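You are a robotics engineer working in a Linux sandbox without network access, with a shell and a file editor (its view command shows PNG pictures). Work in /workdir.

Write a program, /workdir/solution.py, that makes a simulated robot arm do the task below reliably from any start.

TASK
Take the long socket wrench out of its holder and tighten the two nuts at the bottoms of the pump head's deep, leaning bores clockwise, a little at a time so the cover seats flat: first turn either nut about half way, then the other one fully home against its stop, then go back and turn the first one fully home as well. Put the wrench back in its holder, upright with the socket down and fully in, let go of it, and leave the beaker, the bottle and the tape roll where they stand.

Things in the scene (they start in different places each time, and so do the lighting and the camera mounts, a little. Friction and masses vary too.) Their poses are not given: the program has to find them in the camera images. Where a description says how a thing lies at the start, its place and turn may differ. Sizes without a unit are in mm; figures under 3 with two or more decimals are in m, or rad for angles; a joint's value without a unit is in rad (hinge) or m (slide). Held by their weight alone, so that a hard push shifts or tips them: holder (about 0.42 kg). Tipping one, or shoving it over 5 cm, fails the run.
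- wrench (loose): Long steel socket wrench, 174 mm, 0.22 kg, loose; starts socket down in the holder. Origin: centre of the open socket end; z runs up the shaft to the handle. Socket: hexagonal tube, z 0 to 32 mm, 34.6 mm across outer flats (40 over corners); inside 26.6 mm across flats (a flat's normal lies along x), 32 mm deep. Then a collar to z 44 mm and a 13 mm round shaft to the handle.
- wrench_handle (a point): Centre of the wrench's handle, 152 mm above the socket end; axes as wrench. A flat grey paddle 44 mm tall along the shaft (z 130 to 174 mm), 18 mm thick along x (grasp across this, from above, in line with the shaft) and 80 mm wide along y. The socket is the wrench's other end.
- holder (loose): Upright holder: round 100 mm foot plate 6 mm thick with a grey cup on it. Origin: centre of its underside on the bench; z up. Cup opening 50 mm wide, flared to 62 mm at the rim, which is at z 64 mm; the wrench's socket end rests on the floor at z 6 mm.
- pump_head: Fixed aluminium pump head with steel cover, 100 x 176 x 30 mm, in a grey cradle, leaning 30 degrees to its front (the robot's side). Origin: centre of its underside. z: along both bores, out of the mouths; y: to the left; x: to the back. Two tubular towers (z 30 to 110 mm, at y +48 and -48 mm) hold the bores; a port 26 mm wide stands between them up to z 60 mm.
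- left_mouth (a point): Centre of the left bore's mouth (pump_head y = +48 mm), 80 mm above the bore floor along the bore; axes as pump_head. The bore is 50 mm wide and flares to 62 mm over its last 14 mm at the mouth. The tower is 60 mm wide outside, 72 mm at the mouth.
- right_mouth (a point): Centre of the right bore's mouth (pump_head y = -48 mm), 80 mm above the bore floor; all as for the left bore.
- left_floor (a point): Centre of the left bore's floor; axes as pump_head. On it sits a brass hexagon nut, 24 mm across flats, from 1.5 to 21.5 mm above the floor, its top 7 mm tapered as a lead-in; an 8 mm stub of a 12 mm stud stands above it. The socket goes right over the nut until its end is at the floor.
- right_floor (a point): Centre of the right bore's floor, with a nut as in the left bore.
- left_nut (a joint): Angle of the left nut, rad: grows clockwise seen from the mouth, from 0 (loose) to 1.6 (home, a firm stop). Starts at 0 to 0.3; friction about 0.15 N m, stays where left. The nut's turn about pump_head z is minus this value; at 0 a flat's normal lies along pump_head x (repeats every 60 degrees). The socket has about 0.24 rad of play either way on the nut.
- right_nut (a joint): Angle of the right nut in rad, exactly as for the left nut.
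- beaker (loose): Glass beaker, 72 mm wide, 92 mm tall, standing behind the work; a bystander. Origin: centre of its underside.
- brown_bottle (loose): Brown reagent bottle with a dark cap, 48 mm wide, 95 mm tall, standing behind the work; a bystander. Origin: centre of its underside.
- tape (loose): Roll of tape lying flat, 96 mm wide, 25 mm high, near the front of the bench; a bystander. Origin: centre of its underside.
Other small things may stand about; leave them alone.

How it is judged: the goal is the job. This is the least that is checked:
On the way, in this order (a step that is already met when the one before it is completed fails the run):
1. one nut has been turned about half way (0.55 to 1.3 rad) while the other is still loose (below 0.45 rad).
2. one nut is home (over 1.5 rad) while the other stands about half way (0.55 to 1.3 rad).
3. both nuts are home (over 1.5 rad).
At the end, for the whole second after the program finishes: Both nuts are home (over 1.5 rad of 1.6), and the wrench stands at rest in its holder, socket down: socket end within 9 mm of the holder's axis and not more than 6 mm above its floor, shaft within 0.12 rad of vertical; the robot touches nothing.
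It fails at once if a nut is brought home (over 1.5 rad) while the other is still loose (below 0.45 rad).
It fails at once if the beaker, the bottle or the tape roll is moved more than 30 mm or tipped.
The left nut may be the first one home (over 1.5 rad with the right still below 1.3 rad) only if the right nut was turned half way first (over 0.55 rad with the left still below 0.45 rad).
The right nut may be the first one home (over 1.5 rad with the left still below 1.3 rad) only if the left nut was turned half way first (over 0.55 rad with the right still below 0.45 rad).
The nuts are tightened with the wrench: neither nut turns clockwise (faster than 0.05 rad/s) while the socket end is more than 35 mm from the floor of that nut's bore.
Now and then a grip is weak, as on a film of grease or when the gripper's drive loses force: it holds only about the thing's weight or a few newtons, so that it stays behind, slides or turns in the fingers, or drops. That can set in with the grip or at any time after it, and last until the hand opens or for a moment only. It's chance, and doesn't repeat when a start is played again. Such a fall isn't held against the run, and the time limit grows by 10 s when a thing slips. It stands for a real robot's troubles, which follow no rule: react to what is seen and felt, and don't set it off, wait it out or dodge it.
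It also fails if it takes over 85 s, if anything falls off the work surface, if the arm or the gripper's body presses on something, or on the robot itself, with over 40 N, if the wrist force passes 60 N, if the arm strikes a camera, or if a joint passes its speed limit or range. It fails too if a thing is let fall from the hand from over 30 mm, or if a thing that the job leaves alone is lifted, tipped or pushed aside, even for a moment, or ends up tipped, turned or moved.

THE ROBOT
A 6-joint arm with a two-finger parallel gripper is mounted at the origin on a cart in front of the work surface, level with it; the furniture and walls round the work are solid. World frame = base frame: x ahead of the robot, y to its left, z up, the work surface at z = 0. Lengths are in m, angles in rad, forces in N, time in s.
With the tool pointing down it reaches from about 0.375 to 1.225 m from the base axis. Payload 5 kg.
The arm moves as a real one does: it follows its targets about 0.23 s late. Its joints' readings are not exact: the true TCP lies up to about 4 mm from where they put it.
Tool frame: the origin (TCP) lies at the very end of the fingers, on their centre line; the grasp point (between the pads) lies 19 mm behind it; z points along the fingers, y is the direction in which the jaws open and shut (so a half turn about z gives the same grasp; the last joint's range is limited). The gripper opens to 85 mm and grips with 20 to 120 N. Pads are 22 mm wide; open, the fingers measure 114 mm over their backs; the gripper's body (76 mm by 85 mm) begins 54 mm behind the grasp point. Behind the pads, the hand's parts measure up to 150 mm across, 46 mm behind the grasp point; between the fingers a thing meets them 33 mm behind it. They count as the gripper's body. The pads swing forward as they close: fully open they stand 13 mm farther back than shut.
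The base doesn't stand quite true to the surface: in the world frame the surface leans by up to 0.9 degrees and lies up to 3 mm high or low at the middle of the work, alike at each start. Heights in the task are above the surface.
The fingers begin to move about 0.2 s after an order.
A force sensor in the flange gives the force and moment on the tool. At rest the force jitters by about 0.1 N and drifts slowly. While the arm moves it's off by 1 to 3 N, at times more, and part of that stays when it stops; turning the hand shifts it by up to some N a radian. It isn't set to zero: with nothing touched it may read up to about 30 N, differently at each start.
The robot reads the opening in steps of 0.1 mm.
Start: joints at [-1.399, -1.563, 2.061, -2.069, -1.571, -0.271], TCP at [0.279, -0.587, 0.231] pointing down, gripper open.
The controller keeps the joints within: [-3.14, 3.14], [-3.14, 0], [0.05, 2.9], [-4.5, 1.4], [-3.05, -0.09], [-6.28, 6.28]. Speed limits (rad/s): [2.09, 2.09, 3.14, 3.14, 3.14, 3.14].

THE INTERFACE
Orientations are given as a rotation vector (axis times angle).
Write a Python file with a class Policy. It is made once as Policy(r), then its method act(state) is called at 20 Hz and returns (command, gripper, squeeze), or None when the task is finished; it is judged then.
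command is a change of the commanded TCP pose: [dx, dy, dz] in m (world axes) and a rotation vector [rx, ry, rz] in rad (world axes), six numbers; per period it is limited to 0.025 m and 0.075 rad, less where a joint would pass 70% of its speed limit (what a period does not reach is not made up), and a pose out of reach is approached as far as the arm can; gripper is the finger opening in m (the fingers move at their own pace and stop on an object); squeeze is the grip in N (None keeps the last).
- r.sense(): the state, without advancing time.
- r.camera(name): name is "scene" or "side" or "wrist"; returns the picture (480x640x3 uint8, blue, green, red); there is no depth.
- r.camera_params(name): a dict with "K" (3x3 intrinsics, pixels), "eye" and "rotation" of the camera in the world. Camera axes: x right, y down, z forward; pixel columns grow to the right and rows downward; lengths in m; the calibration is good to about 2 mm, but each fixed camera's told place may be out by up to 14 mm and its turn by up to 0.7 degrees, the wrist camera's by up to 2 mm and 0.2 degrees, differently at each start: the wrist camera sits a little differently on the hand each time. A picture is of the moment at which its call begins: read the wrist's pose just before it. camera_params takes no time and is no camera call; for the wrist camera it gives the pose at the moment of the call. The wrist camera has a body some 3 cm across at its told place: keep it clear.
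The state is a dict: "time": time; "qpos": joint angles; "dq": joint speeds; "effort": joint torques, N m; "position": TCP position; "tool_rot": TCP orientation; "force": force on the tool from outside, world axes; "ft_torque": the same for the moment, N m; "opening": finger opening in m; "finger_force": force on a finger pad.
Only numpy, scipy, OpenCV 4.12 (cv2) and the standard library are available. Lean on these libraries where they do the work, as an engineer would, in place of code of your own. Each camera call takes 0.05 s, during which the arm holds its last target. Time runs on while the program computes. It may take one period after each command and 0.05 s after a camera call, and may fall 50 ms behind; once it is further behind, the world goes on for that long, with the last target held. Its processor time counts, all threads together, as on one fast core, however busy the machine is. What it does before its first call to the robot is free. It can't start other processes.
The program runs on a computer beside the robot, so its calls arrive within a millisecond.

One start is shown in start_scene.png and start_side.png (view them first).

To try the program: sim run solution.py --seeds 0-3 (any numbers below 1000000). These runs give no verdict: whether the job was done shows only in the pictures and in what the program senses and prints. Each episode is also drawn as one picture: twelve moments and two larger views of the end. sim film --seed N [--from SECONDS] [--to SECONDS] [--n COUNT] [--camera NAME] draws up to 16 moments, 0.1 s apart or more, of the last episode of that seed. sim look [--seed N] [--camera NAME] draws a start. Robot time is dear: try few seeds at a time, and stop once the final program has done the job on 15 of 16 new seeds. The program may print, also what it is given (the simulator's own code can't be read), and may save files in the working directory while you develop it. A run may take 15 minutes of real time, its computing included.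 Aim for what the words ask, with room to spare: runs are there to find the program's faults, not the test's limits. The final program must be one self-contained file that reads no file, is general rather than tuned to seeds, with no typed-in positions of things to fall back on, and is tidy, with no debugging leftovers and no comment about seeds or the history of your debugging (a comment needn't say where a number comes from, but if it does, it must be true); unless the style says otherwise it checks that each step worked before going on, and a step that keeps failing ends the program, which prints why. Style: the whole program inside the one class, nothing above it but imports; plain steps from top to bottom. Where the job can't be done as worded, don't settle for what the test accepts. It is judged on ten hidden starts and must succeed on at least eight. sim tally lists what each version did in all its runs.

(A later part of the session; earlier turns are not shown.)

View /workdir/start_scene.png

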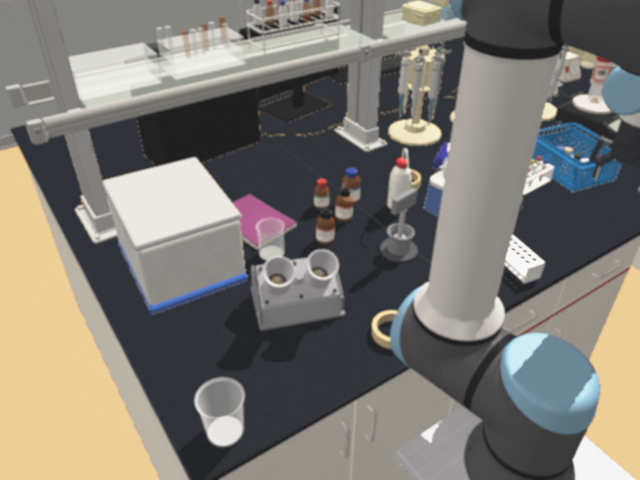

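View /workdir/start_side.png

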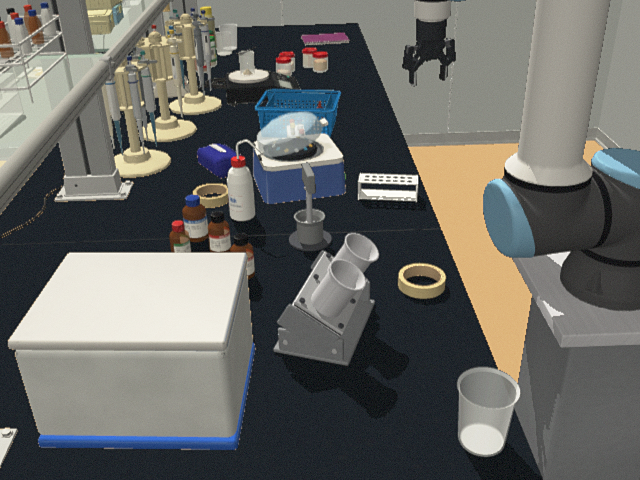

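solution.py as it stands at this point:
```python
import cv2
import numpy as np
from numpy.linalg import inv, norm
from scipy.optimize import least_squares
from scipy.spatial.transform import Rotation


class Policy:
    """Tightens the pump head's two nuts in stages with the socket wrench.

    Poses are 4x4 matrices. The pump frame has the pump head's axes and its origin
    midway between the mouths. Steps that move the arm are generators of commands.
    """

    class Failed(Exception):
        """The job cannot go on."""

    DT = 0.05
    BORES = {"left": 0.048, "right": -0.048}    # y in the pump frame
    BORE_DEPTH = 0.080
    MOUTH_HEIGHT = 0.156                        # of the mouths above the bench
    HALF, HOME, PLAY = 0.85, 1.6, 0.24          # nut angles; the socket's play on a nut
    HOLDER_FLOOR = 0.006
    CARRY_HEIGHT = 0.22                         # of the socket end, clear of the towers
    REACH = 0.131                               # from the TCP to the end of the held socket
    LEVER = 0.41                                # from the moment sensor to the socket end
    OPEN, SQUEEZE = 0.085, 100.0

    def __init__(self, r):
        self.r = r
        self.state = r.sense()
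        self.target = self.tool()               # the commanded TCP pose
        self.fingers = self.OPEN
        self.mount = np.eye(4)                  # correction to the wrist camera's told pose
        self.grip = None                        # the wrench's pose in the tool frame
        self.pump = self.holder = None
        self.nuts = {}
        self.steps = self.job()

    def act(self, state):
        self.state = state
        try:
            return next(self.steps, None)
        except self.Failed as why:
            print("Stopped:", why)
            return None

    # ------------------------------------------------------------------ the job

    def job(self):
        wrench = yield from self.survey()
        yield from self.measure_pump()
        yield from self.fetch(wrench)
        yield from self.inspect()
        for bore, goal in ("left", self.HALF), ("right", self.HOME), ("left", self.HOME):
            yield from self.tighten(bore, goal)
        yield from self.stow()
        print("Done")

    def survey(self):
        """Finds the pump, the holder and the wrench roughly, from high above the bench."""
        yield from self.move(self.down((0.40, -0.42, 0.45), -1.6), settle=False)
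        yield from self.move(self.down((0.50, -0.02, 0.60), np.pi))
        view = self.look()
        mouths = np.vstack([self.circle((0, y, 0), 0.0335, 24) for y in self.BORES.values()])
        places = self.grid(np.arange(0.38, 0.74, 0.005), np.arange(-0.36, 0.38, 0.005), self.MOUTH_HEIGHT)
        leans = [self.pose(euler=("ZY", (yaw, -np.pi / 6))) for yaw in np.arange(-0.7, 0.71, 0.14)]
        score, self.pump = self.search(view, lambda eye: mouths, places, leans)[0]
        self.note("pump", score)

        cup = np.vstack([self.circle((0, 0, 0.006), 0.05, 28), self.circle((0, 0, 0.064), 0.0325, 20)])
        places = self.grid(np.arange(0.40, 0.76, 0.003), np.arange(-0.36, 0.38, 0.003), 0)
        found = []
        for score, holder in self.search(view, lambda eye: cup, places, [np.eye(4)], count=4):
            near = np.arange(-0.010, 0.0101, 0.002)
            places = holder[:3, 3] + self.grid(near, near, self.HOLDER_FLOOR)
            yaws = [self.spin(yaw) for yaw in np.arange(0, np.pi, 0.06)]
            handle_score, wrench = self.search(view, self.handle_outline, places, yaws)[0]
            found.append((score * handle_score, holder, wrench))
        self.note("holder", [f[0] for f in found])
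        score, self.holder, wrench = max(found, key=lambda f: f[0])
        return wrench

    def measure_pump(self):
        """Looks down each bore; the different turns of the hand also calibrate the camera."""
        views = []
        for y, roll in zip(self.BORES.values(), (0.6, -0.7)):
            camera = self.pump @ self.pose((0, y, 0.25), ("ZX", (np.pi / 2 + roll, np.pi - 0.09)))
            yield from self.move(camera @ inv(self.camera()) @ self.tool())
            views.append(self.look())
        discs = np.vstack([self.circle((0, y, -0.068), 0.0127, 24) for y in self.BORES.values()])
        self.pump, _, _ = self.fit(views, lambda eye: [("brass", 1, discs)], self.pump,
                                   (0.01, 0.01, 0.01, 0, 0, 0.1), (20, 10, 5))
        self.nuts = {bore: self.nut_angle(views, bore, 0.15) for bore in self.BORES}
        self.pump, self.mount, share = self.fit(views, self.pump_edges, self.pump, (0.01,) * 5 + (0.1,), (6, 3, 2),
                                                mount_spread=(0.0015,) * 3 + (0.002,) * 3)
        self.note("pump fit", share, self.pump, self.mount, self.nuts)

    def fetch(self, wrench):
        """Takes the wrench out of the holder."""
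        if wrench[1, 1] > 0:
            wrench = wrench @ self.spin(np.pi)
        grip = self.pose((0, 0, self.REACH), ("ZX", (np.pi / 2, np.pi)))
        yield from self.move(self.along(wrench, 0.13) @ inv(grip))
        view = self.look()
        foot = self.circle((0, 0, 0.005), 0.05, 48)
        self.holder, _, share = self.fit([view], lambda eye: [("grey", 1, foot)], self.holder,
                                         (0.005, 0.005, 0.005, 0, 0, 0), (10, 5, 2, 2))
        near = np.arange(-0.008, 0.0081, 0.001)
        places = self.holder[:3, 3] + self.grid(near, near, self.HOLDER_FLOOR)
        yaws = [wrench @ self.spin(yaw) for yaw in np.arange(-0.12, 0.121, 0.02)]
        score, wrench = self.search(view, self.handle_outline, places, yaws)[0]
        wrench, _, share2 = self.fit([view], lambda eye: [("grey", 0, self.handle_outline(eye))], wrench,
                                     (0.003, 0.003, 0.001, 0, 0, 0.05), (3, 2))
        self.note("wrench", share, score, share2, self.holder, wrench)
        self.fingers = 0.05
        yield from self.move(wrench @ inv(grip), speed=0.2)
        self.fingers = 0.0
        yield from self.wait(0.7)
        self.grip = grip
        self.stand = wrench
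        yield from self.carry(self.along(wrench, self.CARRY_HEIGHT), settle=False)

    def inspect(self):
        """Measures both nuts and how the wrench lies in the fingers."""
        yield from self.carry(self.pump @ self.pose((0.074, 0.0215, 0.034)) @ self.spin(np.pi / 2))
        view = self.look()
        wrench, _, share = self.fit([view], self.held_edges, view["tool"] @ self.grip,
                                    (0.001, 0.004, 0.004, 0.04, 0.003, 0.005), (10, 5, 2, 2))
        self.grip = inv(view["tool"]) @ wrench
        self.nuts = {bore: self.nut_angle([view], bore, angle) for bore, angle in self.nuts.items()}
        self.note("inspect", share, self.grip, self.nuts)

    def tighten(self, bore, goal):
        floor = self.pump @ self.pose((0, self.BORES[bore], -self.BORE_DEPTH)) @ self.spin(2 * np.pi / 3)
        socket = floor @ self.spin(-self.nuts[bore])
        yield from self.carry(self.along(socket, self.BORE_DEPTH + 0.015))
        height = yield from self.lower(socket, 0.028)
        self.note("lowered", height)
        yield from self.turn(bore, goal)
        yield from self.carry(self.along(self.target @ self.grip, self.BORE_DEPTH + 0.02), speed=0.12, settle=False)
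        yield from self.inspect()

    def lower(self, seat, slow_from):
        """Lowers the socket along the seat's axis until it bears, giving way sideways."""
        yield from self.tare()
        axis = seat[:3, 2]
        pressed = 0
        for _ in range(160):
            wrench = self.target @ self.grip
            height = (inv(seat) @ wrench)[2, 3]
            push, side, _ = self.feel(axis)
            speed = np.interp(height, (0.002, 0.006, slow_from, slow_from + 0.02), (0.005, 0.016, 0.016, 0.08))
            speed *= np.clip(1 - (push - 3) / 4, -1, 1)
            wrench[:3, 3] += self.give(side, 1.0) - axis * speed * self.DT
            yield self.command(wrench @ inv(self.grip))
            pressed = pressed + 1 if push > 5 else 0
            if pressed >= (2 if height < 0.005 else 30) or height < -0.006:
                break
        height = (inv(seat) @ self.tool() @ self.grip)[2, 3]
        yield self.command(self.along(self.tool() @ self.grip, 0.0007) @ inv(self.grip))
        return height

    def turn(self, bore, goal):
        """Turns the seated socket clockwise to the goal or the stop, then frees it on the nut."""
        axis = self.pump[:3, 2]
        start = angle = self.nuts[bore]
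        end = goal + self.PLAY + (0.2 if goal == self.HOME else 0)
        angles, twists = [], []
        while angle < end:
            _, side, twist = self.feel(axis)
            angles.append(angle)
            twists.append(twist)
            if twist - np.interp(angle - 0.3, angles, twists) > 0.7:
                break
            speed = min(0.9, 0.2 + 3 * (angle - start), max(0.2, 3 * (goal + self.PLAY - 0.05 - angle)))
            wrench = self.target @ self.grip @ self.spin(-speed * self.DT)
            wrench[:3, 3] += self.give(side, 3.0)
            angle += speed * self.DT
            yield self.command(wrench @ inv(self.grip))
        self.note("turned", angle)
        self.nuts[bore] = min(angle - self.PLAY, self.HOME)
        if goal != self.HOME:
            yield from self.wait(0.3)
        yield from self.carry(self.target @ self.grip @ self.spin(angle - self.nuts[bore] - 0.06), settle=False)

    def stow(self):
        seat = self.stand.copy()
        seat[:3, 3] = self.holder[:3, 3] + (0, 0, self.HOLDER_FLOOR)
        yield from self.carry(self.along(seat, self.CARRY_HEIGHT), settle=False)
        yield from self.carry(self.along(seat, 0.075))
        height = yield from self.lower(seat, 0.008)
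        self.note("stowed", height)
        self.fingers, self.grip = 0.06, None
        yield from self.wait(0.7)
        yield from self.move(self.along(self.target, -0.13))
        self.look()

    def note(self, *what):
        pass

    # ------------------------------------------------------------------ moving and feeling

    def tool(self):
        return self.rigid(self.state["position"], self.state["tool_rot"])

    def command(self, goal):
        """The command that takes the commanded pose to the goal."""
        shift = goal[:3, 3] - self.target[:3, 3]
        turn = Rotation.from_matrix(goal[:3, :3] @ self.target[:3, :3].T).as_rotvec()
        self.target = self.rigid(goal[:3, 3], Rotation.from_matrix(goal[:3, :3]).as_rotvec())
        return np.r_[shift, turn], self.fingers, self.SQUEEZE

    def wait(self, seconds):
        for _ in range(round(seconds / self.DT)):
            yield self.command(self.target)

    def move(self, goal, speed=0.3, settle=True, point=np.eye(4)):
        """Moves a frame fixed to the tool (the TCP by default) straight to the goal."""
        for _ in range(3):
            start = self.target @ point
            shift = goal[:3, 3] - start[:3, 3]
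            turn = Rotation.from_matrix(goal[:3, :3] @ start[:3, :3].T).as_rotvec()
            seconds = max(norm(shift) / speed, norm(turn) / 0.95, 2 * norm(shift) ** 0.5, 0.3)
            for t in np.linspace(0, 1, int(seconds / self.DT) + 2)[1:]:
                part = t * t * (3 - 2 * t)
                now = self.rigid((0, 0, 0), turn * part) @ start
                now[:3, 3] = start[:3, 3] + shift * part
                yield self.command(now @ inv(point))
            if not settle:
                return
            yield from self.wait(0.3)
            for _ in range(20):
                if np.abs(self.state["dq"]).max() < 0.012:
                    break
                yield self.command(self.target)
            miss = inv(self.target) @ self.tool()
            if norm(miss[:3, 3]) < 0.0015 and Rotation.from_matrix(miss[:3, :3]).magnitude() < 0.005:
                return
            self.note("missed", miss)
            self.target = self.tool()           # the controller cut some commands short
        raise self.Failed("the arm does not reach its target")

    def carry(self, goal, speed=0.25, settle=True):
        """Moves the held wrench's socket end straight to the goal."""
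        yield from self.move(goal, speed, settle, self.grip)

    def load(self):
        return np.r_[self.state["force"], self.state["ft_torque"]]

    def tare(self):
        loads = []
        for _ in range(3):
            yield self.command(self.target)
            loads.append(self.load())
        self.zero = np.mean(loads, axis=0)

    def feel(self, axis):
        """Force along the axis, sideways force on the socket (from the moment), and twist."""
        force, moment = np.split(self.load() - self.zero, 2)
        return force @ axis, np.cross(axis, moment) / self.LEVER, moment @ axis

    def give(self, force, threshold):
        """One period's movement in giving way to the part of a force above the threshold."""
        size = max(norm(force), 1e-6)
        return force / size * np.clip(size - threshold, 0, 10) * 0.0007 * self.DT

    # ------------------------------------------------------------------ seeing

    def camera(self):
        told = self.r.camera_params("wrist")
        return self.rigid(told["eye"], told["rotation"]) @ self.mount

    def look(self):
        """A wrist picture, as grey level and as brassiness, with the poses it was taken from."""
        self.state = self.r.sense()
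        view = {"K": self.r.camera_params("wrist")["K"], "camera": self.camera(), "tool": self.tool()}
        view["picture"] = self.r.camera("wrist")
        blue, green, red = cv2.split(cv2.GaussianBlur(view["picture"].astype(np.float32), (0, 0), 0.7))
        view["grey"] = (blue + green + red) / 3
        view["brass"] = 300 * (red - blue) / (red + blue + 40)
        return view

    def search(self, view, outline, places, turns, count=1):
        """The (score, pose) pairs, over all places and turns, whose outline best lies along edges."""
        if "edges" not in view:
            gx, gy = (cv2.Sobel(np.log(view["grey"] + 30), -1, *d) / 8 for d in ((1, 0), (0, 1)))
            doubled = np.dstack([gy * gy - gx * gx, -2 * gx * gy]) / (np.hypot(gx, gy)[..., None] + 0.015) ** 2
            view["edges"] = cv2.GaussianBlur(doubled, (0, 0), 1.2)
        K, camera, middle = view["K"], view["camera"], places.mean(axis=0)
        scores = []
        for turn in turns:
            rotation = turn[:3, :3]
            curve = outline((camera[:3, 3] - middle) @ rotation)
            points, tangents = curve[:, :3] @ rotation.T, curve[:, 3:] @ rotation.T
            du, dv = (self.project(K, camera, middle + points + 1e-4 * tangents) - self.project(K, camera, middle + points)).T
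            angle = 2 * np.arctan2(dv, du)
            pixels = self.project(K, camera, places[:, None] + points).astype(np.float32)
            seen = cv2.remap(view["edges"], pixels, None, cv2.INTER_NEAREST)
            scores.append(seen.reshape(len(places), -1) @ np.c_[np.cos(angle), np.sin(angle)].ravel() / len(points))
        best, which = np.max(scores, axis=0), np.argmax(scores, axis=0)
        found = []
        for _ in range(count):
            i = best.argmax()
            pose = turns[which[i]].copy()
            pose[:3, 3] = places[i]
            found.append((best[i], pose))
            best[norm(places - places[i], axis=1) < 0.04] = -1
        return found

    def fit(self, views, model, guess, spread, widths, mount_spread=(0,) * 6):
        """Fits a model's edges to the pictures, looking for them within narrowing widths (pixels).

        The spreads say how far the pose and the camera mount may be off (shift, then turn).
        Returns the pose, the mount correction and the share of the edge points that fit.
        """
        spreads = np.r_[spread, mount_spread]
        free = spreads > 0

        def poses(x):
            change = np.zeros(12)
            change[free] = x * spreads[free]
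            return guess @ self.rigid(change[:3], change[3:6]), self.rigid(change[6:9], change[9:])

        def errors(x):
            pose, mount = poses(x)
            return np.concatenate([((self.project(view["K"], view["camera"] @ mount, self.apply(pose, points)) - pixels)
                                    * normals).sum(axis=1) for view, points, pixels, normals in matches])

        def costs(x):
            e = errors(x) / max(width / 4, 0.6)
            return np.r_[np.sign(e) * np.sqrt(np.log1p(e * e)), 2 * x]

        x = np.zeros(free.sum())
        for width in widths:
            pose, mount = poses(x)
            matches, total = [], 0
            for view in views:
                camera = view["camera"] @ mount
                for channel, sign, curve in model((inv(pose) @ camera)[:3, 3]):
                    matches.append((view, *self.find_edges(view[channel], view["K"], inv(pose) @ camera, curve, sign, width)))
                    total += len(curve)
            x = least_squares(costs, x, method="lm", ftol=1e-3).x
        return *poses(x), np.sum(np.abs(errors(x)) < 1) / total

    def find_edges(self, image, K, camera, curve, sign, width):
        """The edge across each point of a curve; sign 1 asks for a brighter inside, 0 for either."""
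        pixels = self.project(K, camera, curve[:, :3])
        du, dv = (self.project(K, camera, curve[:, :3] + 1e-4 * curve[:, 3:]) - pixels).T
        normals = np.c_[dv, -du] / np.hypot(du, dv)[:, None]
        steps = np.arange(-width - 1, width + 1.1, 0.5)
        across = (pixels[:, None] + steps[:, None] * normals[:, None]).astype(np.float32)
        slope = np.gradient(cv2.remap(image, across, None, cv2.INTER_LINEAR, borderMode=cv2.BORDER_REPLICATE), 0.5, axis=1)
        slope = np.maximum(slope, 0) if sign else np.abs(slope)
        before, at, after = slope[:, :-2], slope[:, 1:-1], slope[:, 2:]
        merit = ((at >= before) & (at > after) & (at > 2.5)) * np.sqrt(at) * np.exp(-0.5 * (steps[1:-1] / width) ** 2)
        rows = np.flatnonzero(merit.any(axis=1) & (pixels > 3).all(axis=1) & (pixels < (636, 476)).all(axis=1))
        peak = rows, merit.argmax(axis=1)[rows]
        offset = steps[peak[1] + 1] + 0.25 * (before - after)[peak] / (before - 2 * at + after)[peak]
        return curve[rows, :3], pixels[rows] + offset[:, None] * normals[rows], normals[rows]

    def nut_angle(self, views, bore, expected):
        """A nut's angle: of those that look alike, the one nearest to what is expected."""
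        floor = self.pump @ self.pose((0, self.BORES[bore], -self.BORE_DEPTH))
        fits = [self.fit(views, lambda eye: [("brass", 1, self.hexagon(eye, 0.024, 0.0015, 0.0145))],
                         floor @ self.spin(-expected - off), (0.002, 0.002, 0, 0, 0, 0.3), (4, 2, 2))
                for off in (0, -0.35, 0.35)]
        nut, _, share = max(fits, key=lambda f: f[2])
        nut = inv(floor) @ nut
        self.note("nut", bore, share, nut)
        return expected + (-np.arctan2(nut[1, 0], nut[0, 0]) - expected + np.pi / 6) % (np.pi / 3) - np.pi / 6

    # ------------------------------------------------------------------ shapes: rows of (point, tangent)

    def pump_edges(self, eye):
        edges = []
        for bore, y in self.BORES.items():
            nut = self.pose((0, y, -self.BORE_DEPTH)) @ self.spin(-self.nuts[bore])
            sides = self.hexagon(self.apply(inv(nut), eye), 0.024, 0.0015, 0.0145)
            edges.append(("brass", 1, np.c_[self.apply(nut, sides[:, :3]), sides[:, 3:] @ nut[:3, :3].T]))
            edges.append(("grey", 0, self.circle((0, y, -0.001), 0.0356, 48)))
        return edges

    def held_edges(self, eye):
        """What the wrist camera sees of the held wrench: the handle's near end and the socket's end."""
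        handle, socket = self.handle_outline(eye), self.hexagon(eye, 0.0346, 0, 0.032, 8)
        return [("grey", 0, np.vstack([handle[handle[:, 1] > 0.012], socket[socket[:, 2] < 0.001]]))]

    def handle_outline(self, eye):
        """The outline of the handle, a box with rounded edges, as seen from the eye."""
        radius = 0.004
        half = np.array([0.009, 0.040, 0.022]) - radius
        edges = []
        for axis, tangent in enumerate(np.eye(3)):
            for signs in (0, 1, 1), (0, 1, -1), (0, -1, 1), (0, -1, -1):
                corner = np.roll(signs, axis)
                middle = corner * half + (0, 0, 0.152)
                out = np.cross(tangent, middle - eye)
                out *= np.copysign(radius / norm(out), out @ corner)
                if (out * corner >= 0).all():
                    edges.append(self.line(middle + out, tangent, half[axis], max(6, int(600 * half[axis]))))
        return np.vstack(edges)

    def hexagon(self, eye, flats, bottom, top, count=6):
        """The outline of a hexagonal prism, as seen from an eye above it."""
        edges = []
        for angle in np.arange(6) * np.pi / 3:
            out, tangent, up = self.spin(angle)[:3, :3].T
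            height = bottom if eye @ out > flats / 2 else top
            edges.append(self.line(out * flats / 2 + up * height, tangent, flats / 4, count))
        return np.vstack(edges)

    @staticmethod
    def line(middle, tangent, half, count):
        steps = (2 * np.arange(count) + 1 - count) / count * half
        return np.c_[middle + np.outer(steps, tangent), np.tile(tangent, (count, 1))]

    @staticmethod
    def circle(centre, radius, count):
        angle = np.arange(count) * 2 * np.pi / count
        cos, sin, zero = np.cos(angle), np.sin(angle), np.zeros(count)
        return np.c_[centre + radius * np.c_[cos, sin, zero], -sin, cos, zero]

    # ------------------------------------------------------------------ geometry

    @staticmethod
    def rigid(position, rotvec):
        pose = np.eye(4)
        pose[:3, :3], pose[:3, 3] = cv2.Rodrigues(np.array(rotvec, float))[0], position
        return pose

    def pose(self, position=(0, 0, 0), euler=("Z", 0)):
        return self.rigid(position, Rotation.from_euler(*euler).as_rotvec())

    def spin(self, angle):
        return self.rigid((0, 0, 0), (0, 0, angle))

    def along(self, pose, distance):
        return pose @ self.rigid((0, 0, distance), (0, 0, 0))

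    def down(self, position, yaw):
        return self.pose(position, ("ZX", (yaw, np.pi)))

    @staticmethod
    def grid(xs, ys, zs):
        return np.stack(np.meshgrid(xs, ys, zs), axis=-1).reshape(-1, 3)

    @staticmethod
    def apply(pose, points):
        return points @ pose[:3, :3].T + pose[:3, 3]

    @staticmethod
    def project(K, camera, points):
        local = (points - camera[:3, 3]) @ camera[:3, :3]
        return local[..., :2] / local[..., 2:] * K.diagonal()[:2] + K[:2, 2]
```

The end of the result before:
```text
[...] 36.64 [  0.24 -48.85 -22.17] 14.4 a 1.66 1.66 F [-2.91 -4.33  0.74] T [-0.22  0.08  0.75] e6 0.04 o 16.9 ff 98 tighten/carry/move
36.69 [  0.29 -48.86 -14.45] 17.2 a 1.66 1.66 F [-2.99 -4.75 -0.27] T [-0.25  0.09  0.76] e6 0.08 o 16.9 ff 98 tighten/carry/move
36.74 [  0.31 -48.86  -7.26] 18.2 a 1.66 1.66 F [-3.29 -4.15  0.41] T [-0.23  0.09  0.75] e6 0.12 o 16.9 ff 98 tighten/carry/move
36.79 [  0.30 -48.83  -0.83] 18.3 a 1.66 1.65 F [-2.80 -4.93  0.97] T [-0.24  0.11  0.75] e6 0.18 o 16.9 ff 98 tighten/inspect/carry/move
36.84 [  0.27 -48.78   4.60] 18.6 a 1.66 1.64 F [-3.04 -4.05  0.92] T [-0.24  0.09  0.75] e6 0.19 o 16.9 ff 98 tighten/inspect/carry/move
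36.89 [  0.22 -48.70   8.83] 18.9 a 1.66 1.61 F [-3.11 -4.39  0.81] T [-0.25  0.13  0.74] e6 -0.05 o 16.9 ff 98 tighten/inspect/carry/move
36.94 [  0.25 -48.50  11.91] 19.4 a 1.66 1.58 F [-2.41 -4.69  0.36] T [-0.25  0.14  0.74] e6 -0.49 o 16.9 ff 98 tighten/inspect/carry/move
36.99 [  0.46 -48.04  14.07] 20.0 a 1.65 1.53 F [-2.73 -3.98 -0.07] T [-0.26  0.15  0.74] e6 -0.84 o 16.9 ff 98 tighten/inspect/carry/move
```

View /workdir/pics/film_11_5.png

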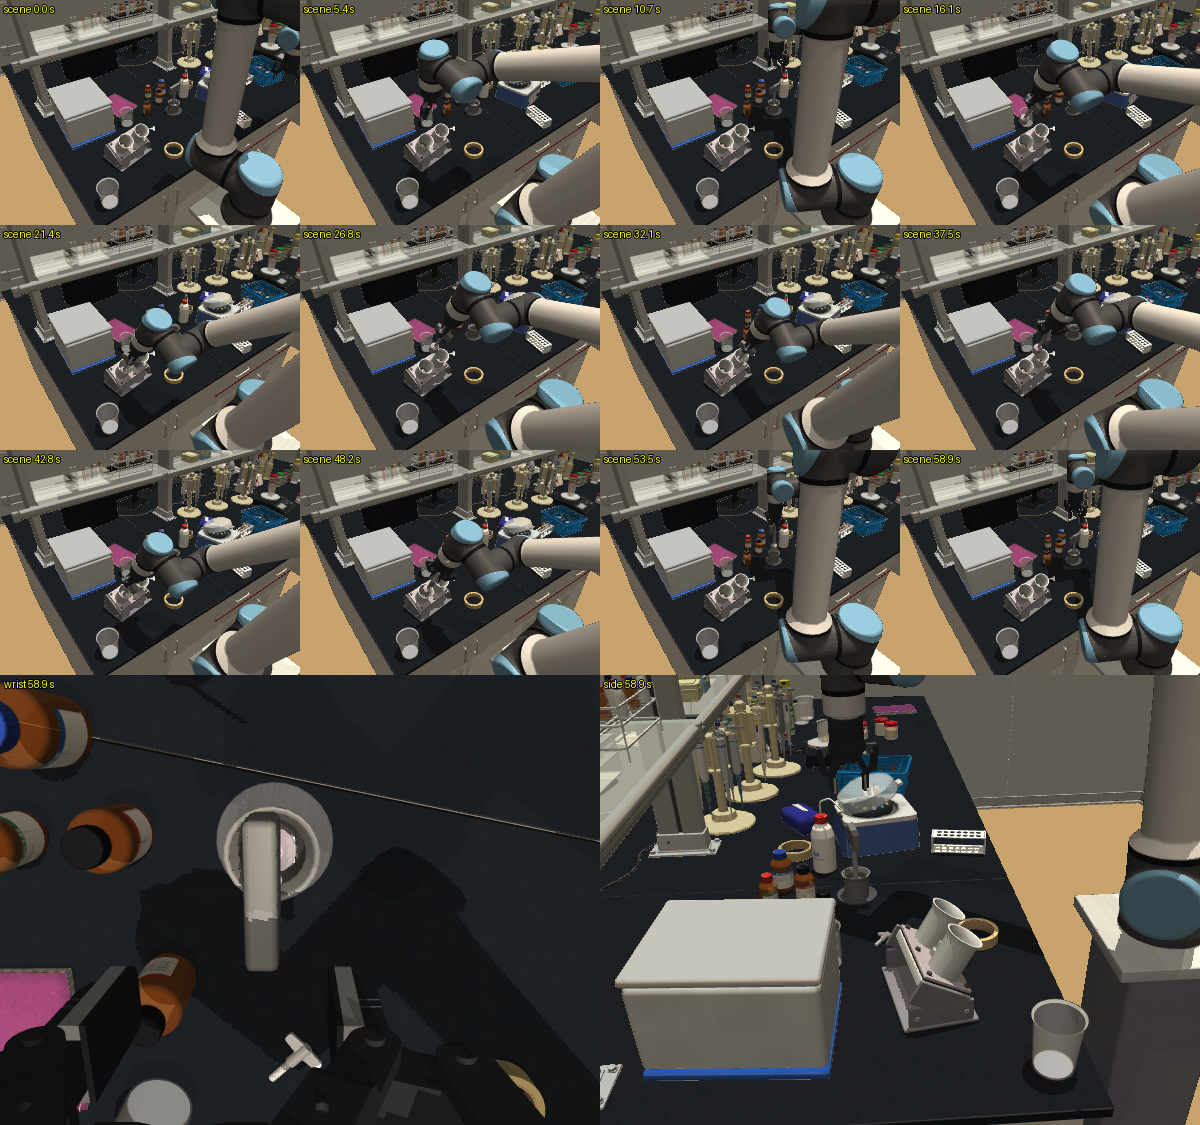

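```bash
cd /workdir; python3 - <<'E'
s=open('solution.py').read()
s=s.replace("0.85, 1.6, 0.24 ","0.85, 1.6, 0.28 ")
s=s.replace("(0.002, 0.006, slow_from, slow_from + 0.02), (0.005, 0.016, 0.016, 0.08)","(0.0, 0.005, slow_from, slow_from + 0.02), (0.003, 0.018, 0.018, 0.08)")
s=s.replace("pressed + 1 if push > 5","pressed + 1 if push > 4").replace("(2 if height < 0.005","(1 if height < 0.005")
s=s.replace("(0.2 if goal == self.HOME","(0.3 if goal == self.HOME")
s=s.replace("if twist - np.interp(angle - 0.3, angles, twists) > 0.7:","if twist - np.interp(angle - 0.12, angles, twists) > (0.28 if angle > self.HOME + self.PLAY else 1.0):")
s=s.replace("max(0.2, 3 * (goal + self.PLAY - 0.05 - angle))","max(0.25, 4 * (goal + self.PLAY - angle))")
s=s.replace("""        self.note("nut", bore, share, nut)\n""","""        self.shares = getattr(self, "shares", [])[-1:] + [share]\n""").replace('self.note("inspect", share, self.grip, self.nuts)','self.note("inspect", share, self.grip, self.nuts, self.shares, self.state["finger_force"], self.state["opening"])')
open('solution.py','w').write(s)
E
cat solution.py devtail.py > dev.py; sim run dev.py --seeds 10-17
```

```text
seed 10: ran (56.89 s, 0.69 s of it while the program computed)
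  peaks (forces smoothed over 0.04 s; joint_speed as a share of its limit): {'wrist_N': 25.63, 'joint_speed': 0.64}
  printed:
    tag 274993
    3.3 pump 0.5363
    3.3 holder [0.299 0.066 0.035 0.043]
    7.8 pump fit 0.6964 [499.1 125.  156.1 -16.  -30.2   0.4] [ 1.9 -0.1 -0.1  0.   0.  -0. ] {'left': 0.161, 'right': 0.211}
    10.8 wrench 0.7917 0.6324 0.9324 [ 647.5 -256.5   -3.2    0.     0.     0. ] [ 646.5 -257.6    2.7  167.7    0.     0. ]
    16.2 inspect 0.9815 [ -1.2   0.  131.8  90.   -0.1 179.6] {'left': 0.17, 'right': 0.198} [1.    0.861] 97.4353 0.0169
    21.0 lowered -0.0012
    22.7 turned 1.1345
    25.3 inspect 1.0 [ -1.2  -0.  131.5  90.   -0.1 179.6] {'left': 0.832, 'right': 0.204} [1.    0.889] 97.6445 0.0169
    30.3 lowered -0.0012
    34.0 turned 2.1855
    37.2 inspect 1.0 [ -1.1   0.  131.3  90.   -0.1 179.6] {'left': 0.823, 'right': 1.161} [1.    0.917] 102.0692 0.0168
    42.0 lowered -0.0008
    44.9 turned 2.1823
    48.1 inspect 1.0 [ -1.1   0.  131.4  90.   -0.1 179.6] {'left': 1.194, 'right': 1.151} [1.    0.917] 102.0675 0.0168
    53.6 stowed -0.0003
    Done
seed 11: ran (57.1 s, 0.7 s of it while the program computed)
  peaks (forces smoothed over 0.04 s; joint_speed as a share of its limit): {'wrist_N': 28.51, 'joint_speed': 0.66}
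  printed:
    tag 276010
    3.4 pump 0.5625
    3.4 holder [0.056 0.265 0.079 0.066]
    8.0 pump fit 0.7292 [535.1 209.2 157.1 -12.6 -30.2   0.5] [ 0.1 -0.7 -0.1 -0.  -0.1  0. ] {'left': 0.197, 'right': 0.084}
    11.3 wrench 0.7917 0.6251 0.9054 [ 563.3 -213.2   -3.8    0.     0.     0. ] [ 562.7 -214.2    1.9 -178.8    0.     0. ]
    16.9 inspect 0.9444 [ -1.   -0.3 131.1  90.1  -0.1 179.7] {'left': 0.204, 'right': 0.127} [1.    0.944] 97.4476 0.0169
    21.7 lowered -0.0011
    23.3 turned 1.1311
    25.9 inspect 0.9074 [ -1.   -0.4 131.   90.1  -0.2 179.7] {'left': 0.812, 'right': 0.081} [1.    0.917] 97.6255 0.0169
    30.9 lowered -0.001
    34.7 turned 2.1886
    37.9 inspect 0.9259 [ -0.9  -0.4 130.7  90.2  -0.2 179.7] {'left': 0.815, 'right': 1.106} [1.    0.944] 102.3556 0.0168
    42.6 lowered -0.0006
    45.1 turned 2.0799
    48.2 inspect 0.9444 [ -1.   -0.5 131.   90.2  -0.2 179.7] {'left': 1.597, 'right': 1.126} [1.    0.917] 102.3551 0.0168
    53.8 stowed -0.0
    Done
seed 12: ran (57.48 s, 0.58 s of it while the program computed)
  peaks (forces smoothed over 0.04 s; joint_speed as a share of its limit): {'wrist_N': 39.3, 'joint_speed': 0.64}
  printed:
    tag 246981
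    3.4 pump 0.5069
    3.4 holder [0.311 0.062 0.107 0.066]
    7.7 pump fit 0.7292 [ 477.1 -100.8  156.7  -12.6  -30.6    0.3] [ 0.6  0.8 -0.   0.  -0.  -0. ] {'left': 0.039, 'right': 0.068}
    11.0 wrench 0.8125 0.6384 0.8919 [601.9 198.9   0.1   0.    0.    0. ] [ 600.7  197.8    6.5 -176.2    0.     0. ]
    16.5 inspect 0.6667 [ -0.5  -0.  131.4  90.    0.  179. ] {'left': 0.032, 'right': 0.072} [1.    0.889] 99.016 0.0169
    21.5 lowered -0.0002
    23.3 turned 1.1337
    25.9 inspect 0.6852 [ -0.4  -0.  131.2  90.    0.  179. ] {'left': 0.841, 'right': 0.075} [1.    0.889] 100.3349 0.0169
    31.2 lowered -0.0005
    34.6 turned 2.0871
    37.6 inspect 0.6667 [ -0.5  -0.1 131.3  90.   -0.  179. ] {'left': 0.823, 'right': 1.447} [1.    0.806] 101.1528 0.0169
    42.8 lowered -0.0002
    45.8 turned 2.1824
    48.9 inspect 0.6667 [ -0.5  -0.  131.1  90.    0.  179. ] {'left': 1.201, 'right': 1.427} [1.    0.806] 102.535 0.0169
    54.2 stowed 0.003
    Done
seed 13: ran (56.83 s, 0.63 s of it while the program computed)
  peaks (forces smoothed over 0.04 s; joint_speed as a share of its limit): {'wrist_N': 24.49, 'joint_speed': 0.64}
  printed:
    tag 261107
    3.4 pump 0.5409
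    3.4 holder [0.308 0.055 0.036 0.067]
    8.1 pump fit 0.6815 [540.  249.8 159.3   1.5 -30.3   0.3] [-0.3  0.8 -0.  -0.  -0.1 -0. ] {'left': 0.285, 'right': 0.236}
    10.5 wrench 0.8125 0.6054 0.8243 [ 619.8 -284.4   -3.3    0.     0.     0. ] [ 619.  -285.4    3.2  146.1    0.     0. ]
    16.2 inspect 0.9815 [ -1.1   0.2 130.4  90.    0.  179.6] {'left': 0.283, 'right': 0.203} [1.    0.861] 105.63 0.0169
    20.9 lowered -0.0011
    22.5 turned 1.1405
    25.1 inspect 1.0 [ -1.1   0.2 130.4  90.    0.  179.6] {'left': 0.839, 'right': 0.199} [1.    0.889] 105.8589 0.0169
    30.1 lowered -0.0013
    33.8 turned 2.1841
    37.0 inspect 1.0 [ -1.1   0.2 130.1  90.    0.  179.6] {'left': 0.828, 'right': 1.169} [1.    0.917] 110.1179 0.0169
    41.8 lowered -0.0008
    44.7 turned 2.1839
    47.9 inspect 1.0 [ -1.1   0.2 130.4  90.    0.  179.6] {'left': 1.194, 'right': 1.173} [0.972 0.917] 110.1391 0.0169
    53.5 stowed 0.0012
    Done
seed 14: ran (54.74 s, 0.69 s of it while the program computed)
  peaks (forces smoothed over 0.04 s; joint_speed as a share of its limit): {'wrist_N': 22.73, 'joint_speed': 0.64}
  printed:
    tag 258399
    3.4 pump 0.5839
    3.4 holder [0.004 0.218 0.085 0.032]
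    7.8 pump fit 0.6726 [ 523.2 -178.   155.3   14.6  -30.6    0.4] [-0.2 -0.2 -0.1 -0.   0.   0. ] {'left': 0.211, 'right': 0.245}
    10.2 wrench 0.7708 0.4925 0.8514 [634.3 247.1  -0.3   0.    0.    0. ] [633.2 246.4   6.1 145.3   0.    0. ]
    15.2 inspect 0.8889 [ -1.   -0.1 130.5  90.    0.  179.7] {'left': 0.199, 'right': 0.227} [1.    0.889] 97.4995 0.0169
    20.4 lowered -0.0018
    22.0 turned 1.1419
    24.6 inspect 0.8704 [ -1.   -0.  130.4  90.    0.  179.7] {'left': 0.836, 'right': 0.225} [1.    0.889] 97.6383 0.0169
    29.7 lowered -0.0014
    32.9 turned 2.0785
    35.9 inspect 0.8704 [ -1.   -0.  130.6  90.    0.  179.7] {'left': 0.828, 'right': 1.291} [1.    0.889] 101.3015 0.0169
    41.0 lowered -0.0019
    43.5 turned 2.0714
    46.5 inspect 0.8519 [ -1.   -0.  130.6  90.1   0.  179.7] {'left': 1.294, 'right': 1.29} [1.    0.917] 101.3006 0.0169
    51.4 stowed 0.001
    Done
seed 15: ran (59.48 s, 0.73 s of it while the program computed)
  peaks (forces smoothed over 0.04 s; joint_speed as a share of its limit): {'wrist_N': 26.51, 'joint_speed': 0.64}
  printed:
    tag 282899
    3.4 pump 0.5049
    3.4 holder [0.272 0.08  0.107 0.051]
    7.8 pump fit 0.6696 [ 523.3 -156.6  156.4  -19.1  -30.5    0.7] [ 1.6  0.4 -0.   0.   0.1  0. ] {'left': 0.176, 'right': 0.277}
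    11.5 wrench 0.7917 0.5758 0.7568 [568.3 177.9  -1.    0.    0.    0. ] [ 567.7  176.6    5.1 -151.9    0.     0. ]
    17.6 inspect 0.9444 [ -0.3  -0.7 130.   90.1  -0.1 179.8] {'left': 0.169, 'right': 0.269} [1.    0.889] 97.4972 0.0169
    22.8 lowered -0.0021
    24.4 turned 1.1343
    27.1 inspect 0.9815 [ -0.3  -0.8 130.1  90.1  -0.1 179.8] {'left': 0.824, 'right': 0.262} [1.    0.833] 97.6471 0.0169
    32.3 lowered -0.0021
    35.9 turned 2.1888
    39.1 inspect 0.9815 [ -0.2  -0.8 129.8  90.1  -0.1 179.8] {'left': 0.818, 'right': 1.153} [1.    0.889] 102.2069 0.0168
    44.2 lowered -0.0019
    47.2 turned 2.1808
    50.3 inspect 0.9815 [ -0.2  -0.7 129.7  90.1  -0.1 179.9] {'left': 1.176, 'right': 1.168} [1.    0.889] 102.2047 0.0168
    56.2 stowed 0.0016
    Done
seed 16: ran (57.58 s, 0.53 s of it while the program computed)
  peaks (forces smoothed over 0.04 s; joint_speed as a share of its limit): {'wrist_N': 24.12, 'joint_speed': 0.64}
  printed:
    tag 262843
    3.4 pump 0.5802
    3.4 holder [0.046 0.298 0.087 0.041]
    7.8 pump fit 0.7054 [492.6 166.  158.    0.8 -30.3   0.3] [ 0.6 -0.2 -0.1  0.  -0.   0. ] {'left': 0.056, 'right': 0.213}
    11.1 wrench 0.7708 0.4912 0.8378 [ 608.  -244.    -2.6    0.     0.     0. ] [ 607.1 -245.4    3.5 -164.2    0.     0. ]
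    16.6 inspect 0.8889 [ -1.   -0.6 131.2  90.   -0.1 179.8] {'left': 0.058, 'right': 0.186} [1.    0.889] 100.0428 0.0169
    21.5 lowered -0.0013
    23.3 turned 1.1404
    26.0 inspect 0.8889 [ -1.   -0.7 131.1  90.1  -0.1 179.8] {'left': 0.837, 'right': 0.187} [1.    0.861] 100.249 0.0169
    31.1 lowered -0.0015
    34.7 turned 2.1804
    37.9 inspect 0.8704 [ -1.   -0.7 130.9  90.1  -0.1 179.7] {'left': 0.824, 'right': 1.165} [1.    0.917] 104.3204 0.0169
    42.7 lowered -0.001
    45.7 turned 2.1826
    48.9 inspect 0.8519 [ -1.   -0.8 130.8  90.1  -0.2 179.7] {'left': 1.199, 'right': 1.151} [1.    0.917] 104.3867 0.0169
    54.3 stowed 0.0006
    Done
seed 17: ran (55.44 s, 0.54 s of it while the program computed)
  peaks (forces smoothed over 0.04 s; joint_speed as a share of its limit): {'wrist_N': 13.35, 'joint_speed': 0.64}
  printed:
    tag 249644
    3.4 pump 0.6612
    3.4 holder [0.102 0.212 0.08  0.081]
    7.7 pump fit 0.7411 [ 469.3 -186.2  155.9    8.5  -30.4    0.5] [ 0.1  1.2 -0.  -0.  -0.1 -0.1] {'left': 0.146, 'right': 0.205}
    10.6 wrench 0.7708 0.6092 0.7973 [565.  116.2  -1.    0.    0.    0. ] [ 564.2  115.1    5.4 -169.2    0.     0. ]
    15.8 inspect 0.963 [ -0.3  -0.8 130.2  90.   -0.  179.7] {'left': 0.151, 'right': 0.182} [0.889 0.917] 104.7684 0.0169
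    20.9 lowered -0.0019
    22.6 turned 1.1414
    25.2 inspect 0.963 [ -0.4  -0.8 130.4  90.    0.  179.8] {'left': 0.849, 'right': 0.179} [0.861 0.917] 104.9663 0.0169
    30.3 lowered -0.0017
    33.5 turned 2.0534
    36.5 inspect 0.9815 [ -0.3  -0.7 130.   90.    0.  179.7] {'left': 0.845, 'right': 1.584} [0.944 0.806] 105.0415 0.0169
    41.5 lowered -0.0017
    44.0 turned 2.0634
    47.0 inspect 1.0 [ -0.3  -0.7 130.   90.1   0.  179.7] {'left': 1.601, 'right': 1.602} [1.    0.917] 105.1046 0.0169
    52.1 stowed 0.0015
    Done
seed 10 drawn, picture: /workdir/pics/film_19_10.png
seed 11 drawn, picture: /workdir/pics/film_19_11.png
seed 12 drawn, picture: /workdir/pics/film_19_12.png
seed 13 drawn, picture: /workdir/pics/film_19_13.png
seed 14 drawn, picture: /workdir/pics/film_19_14.png
seed 15 drawn, picture: /workdir/pics/film_19_15.png
seed 16 drawn, picture: /workdir/pics/film_19_16.png
seed 17 drawn, picture: /workdir/pics/film_19_17.png
8 run
```

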